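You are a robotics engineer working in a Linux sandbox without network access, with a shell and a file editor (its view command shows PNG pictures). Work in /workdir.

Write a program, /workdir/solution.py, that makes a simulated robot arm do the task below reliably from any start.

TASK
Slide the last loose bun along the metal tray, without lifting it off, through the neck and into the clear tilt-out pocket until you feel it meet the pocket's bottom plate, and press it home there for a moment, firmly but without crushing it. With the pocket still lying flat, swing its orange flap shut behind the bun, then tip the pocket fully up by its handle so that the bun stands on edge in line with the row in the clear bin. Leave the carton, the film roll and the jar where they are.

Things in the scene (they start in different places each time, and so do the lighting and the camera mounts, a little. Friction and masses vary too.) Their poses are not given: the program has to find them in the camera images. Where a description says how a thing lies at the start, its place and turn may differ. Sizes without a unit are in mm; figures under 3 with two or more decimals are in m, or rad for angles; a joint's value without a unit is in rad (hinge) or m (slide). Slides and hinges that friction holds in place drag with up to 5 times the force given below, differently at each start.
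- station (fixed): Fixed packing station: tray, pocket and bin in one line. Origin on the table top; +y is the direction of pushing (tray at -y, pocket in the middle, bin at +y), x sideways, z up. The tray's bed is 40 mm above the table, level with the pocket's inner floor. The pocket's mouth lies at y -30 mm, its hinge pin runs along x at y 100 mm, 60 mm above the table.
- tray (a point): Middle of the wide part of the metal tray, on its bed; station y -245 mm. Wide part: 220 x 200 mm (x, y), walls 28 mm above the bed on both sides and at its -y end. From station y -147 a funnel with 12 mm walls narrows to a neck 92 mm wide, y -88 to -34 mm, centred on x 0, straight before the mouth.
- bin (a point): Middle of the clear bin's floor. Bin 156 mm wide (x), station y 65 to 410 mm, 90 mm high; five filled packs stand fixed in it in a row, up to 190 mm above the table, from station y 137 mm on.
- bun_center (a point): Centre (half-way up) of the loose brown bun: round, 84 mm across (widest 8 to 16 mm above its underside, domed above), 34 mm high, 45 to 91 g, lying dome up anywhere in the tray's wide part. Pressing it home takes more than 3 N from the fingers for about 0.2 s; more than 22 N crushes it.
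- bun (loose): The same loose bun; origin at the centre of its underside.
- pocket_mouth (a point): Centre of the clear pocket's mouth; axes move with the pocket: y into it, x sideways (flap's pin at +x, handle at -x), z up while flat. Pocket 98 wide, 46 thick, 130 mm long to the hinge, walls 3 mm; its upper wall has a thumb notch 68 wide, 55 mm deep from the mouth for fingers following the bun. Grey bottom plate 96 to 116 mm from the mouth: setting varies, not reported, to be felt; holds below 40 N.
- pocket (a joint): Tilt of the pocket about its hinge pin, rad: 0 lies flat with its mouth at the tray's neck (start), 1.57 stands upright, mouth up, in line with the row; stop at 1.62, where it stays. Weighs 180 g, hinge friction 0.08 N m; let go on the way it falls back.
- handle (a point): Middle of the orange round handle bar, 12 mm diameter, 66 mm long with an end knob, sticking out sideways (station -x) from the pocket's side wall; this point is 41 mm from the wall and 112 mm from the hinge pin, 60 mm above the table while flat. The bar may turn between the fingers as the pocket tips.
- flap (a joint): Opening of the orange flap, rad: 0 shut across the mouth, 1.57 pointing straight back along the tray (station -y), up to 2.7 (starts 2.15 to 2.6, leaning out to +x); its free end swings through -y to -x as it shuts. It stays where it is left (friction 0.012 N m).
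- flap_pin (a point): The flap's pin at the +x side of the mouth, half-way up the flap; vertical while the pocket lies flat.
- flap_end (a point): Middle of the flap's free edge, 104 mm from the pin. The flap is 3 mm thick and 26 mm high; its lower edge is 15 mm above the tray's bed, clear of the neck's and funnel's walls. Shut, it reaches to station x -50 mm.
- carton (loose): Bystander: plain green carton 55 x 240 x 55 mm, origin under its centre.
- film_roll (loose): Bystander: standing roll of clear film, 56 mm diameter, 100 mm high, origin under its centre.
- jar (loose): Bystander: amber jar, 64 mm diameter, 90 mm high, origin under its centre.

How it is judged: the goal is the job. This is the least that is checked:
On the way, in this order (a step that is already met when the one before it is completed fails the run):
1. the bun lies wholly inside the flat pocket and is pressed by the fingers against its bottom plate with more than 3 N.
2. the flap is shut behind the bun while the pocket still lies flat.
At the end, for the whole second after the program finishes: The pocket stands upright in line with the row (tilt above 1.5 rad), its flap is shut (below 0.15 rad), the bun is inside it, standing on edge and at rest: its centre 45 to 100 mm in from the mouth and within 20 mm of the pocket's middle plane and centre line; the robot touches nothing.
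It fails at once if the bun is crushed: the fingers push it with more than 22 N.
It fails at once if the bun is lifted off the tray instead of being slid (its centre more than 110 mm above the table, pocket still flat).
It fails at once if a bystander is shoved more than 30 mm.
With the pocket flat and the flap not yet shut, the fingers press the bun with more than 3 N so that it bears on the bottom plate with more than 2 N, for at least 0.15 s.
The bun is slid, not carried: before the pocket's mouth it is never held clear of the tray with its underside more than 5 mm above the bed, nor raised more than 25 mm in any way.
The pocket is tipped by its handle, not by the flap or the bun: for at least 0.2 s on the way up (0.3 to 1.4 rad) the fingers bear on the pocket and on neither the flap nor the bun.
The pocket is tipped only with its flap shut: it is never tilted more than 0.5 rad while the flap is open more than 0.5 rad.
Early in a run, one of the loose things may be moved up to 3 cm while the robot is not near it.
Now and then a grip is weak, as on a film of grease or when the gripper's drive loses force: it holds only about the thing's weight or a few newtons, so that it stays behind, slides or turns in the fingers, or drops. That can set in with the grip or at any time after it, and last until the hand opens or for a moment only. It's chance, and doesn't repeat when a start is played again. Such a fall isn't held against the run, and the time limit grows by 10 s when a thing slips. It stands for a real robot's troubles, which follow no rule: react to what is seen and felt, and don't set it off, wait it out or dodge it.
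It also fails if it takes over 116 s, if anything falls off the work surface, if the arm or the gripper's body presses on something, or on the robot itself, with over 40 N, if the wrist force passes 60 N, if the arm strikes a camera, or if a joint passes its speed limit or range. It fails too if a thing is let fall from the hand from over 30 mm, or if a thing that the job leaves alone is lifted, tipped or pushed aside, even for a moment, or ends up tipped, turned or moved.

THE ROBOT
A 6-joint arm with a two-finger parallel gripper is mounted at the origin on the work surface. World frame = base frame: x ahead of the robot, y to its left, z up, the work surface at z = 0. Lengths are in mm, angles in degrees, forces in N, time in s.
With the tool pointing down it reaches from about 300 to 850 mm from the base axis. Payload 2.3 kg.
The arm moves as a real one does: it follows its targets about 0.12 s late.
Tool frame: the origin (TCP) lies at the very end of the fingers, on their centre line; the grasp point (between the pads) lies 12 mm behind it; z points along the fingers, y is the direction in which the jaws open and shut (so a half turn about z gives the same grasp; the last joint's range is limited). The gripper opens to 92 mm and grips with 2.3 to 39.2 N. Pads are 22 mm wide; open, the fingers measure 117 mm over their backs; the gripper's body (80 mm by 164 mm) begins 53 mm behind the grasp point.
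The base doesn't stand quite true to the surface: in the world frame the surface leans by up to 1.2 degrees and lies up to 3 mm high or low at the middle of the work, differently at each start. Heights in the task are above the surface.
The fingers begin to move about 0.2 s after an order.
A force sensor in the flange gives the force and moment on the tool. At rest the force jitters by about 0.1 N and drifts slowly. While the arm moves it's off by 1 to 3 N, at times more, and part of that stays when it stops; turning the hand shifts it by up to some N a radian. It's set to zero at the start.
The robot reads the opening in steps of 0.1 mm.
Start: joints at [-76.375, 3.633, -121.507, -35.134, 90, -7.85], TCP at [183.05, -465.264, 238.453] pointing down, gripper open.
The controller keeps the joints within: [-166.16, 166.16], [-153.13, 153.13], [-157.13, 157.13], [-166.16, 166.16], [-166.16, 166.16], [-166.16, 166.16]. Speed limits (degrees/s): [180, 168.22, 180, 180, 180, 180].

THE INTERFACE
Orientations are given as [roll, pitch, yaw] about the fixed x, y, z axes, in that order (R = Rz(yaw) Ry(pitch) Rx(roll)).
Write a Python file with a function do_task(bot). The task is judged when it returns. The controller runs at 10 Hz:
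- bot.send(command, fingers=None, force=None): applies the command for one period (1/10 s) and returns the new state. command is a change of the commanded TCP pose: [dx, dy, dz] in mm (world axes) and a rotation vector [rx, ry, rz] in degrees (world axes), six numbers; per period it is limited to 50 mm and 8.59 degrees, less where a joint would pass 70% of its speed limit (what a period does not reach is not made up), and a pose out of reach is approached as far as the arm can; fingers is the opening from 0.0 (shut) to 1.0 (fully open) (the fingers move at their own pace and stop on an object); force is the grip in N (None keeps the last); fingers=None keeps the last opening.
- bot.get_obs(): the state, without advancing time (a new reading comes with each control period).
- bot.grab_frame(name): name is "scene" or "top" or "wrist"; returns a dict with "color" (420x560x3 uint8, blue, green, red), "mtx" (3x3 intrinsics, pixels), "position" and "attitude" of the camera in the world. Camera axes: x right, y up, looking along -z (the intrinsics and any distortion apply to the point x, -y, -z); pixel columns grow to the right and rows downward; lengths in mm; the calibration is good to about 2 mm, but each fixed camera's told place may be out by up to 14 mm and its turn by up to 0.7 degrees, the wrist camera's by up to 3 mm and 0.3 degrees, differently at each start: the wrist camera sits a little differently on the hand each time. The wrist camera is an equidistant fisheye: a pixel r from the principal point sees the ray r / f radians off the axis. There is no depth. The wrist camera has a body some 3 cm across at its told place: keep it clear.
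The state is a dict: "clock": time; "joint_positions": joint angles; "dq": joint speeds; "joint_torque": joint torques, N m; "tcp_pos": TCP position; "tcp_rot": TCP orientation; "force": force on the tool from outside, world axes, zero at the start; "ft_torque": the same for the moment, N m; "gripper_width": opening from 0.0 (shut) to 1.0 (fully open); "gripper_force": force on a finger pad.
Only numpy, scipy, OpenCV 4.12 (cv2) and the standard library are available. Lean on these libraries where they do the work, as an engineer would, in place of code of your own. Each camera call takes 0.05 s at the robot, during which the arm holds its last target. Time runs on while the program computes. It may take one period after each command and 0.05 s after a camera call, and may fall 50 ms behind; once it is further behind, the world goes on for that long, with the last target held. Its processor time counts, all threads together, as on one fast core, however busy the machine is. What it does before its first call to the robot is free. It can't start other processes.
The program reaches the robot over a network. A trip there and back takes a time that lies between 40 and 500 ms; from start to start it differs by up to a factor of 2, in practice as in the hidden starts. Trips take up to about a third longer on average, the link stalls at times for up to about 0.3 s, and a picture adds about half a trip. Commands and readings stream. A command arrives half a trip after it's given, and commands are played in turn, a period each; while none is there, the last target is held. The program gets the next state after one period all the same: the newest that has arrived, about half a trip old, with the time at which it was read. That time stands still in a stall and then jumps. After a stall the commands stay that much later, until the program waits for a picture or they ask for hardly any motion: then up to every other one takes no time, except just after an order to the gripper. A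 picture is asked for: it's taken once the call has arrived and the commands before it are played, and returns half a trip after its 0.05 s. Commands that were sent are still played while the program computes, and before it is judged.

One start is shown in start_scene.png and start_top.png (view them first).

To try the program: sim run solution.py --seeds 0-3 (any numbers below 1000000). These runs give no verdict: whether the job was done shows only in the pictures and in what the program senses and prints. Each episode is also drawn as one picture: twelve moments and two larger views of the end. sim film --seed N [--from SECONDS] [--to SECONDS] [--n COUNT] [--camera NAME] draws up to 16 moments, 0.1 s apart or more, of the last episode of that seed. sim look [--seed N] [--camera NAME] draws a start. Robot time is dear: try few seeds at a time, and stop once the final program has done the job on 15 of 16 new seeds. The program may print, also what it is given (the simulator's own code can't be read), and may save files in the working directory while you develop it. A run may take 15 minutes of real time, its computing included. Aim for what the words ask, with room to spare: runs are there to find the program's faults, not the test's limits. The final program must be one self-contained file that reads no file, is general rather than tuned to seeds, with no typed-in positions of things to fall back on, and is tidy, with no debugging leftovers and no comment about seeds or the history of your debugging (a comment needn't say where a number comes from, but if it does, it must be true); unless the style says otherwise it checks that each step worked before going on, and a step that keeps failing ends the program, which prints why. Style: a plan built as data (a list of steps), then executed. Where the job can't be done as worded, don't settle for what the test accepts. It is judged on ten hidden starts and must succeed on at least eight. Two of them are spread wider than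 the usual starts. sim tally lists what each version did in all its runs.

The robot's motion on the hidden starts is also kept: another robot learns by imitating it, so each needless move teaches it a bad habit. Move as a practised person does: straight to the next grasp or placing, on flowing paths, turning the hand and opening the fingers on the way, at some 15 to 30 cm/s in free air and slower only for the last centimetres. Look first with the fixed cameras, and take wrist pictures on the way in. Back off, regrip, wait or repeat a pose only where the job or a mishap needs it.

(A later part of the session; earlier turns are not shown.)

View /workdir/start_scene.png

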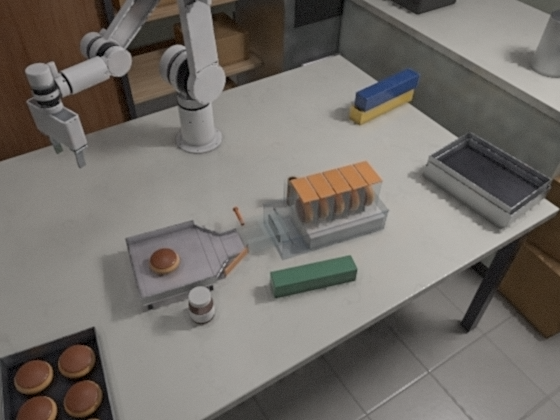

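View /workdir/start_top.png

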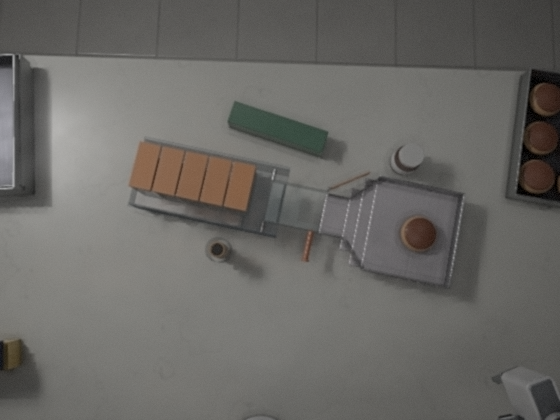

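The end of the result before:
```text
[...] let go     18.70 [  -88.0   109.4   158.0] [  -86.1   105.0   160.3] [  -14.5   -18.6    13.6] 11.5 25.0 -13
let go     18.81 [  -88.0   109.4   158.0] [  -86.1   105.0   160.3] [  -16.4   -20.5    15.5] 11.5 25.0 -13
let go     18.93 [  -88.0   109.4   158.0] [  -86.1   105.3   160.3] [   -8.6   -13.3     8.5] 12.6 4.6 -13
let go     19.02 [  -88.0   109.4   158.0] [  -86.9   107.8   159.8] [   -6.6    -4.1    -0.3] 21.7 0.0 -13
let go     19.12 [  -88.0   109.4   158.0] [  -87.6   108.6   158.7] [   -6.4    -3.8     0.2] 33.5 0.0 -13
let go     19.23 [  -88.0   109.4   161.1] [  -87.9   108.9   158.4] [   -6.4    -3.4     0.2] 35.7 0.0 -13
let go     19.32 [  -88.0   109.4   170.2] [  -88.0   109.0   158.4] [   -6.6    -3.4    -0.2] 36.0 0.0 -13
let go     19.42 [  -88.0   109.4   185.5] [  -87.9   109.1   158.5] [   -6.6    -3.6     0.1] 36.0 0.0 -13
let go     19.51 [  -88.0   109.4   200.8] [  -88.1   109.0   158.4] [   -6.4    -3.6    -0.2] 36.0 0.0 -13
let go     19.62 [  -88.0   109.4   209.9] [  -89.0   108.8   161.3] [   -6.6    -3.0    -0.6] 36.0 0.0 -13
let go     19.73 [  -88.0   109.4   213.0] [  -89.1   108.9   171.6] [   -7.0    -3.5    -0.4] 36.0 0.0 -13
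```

View /workdir/pics/film_11_0.png

```bash
cd /workdir; sim film --seed 0 --from 15.4 --to 18.7 --n 12 --camera wrist
```

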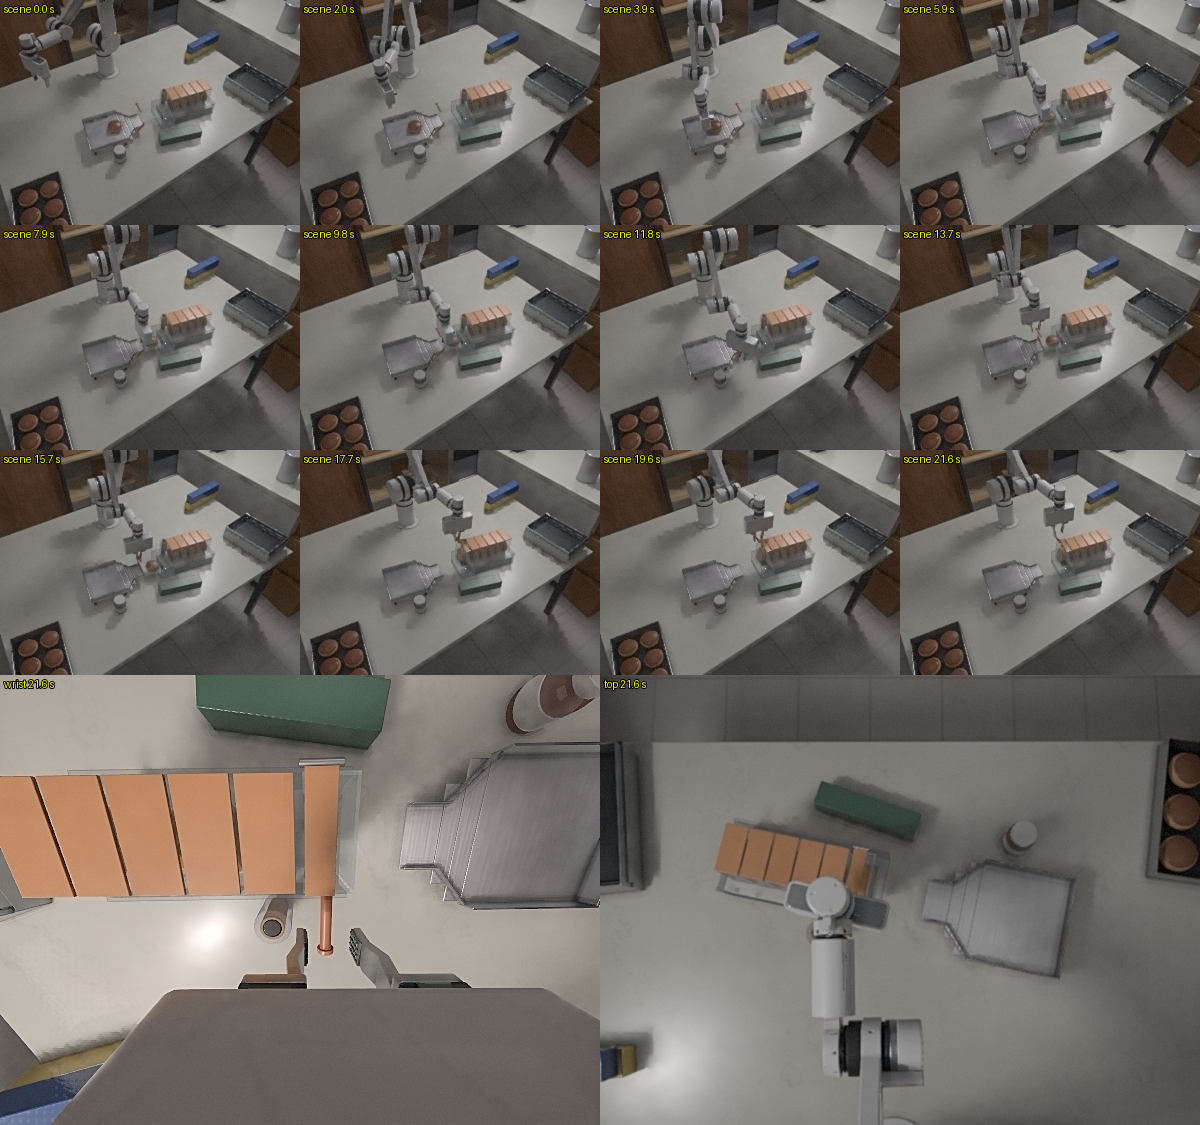

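```text
picture: /workdir/pics/part_0_0.png
```

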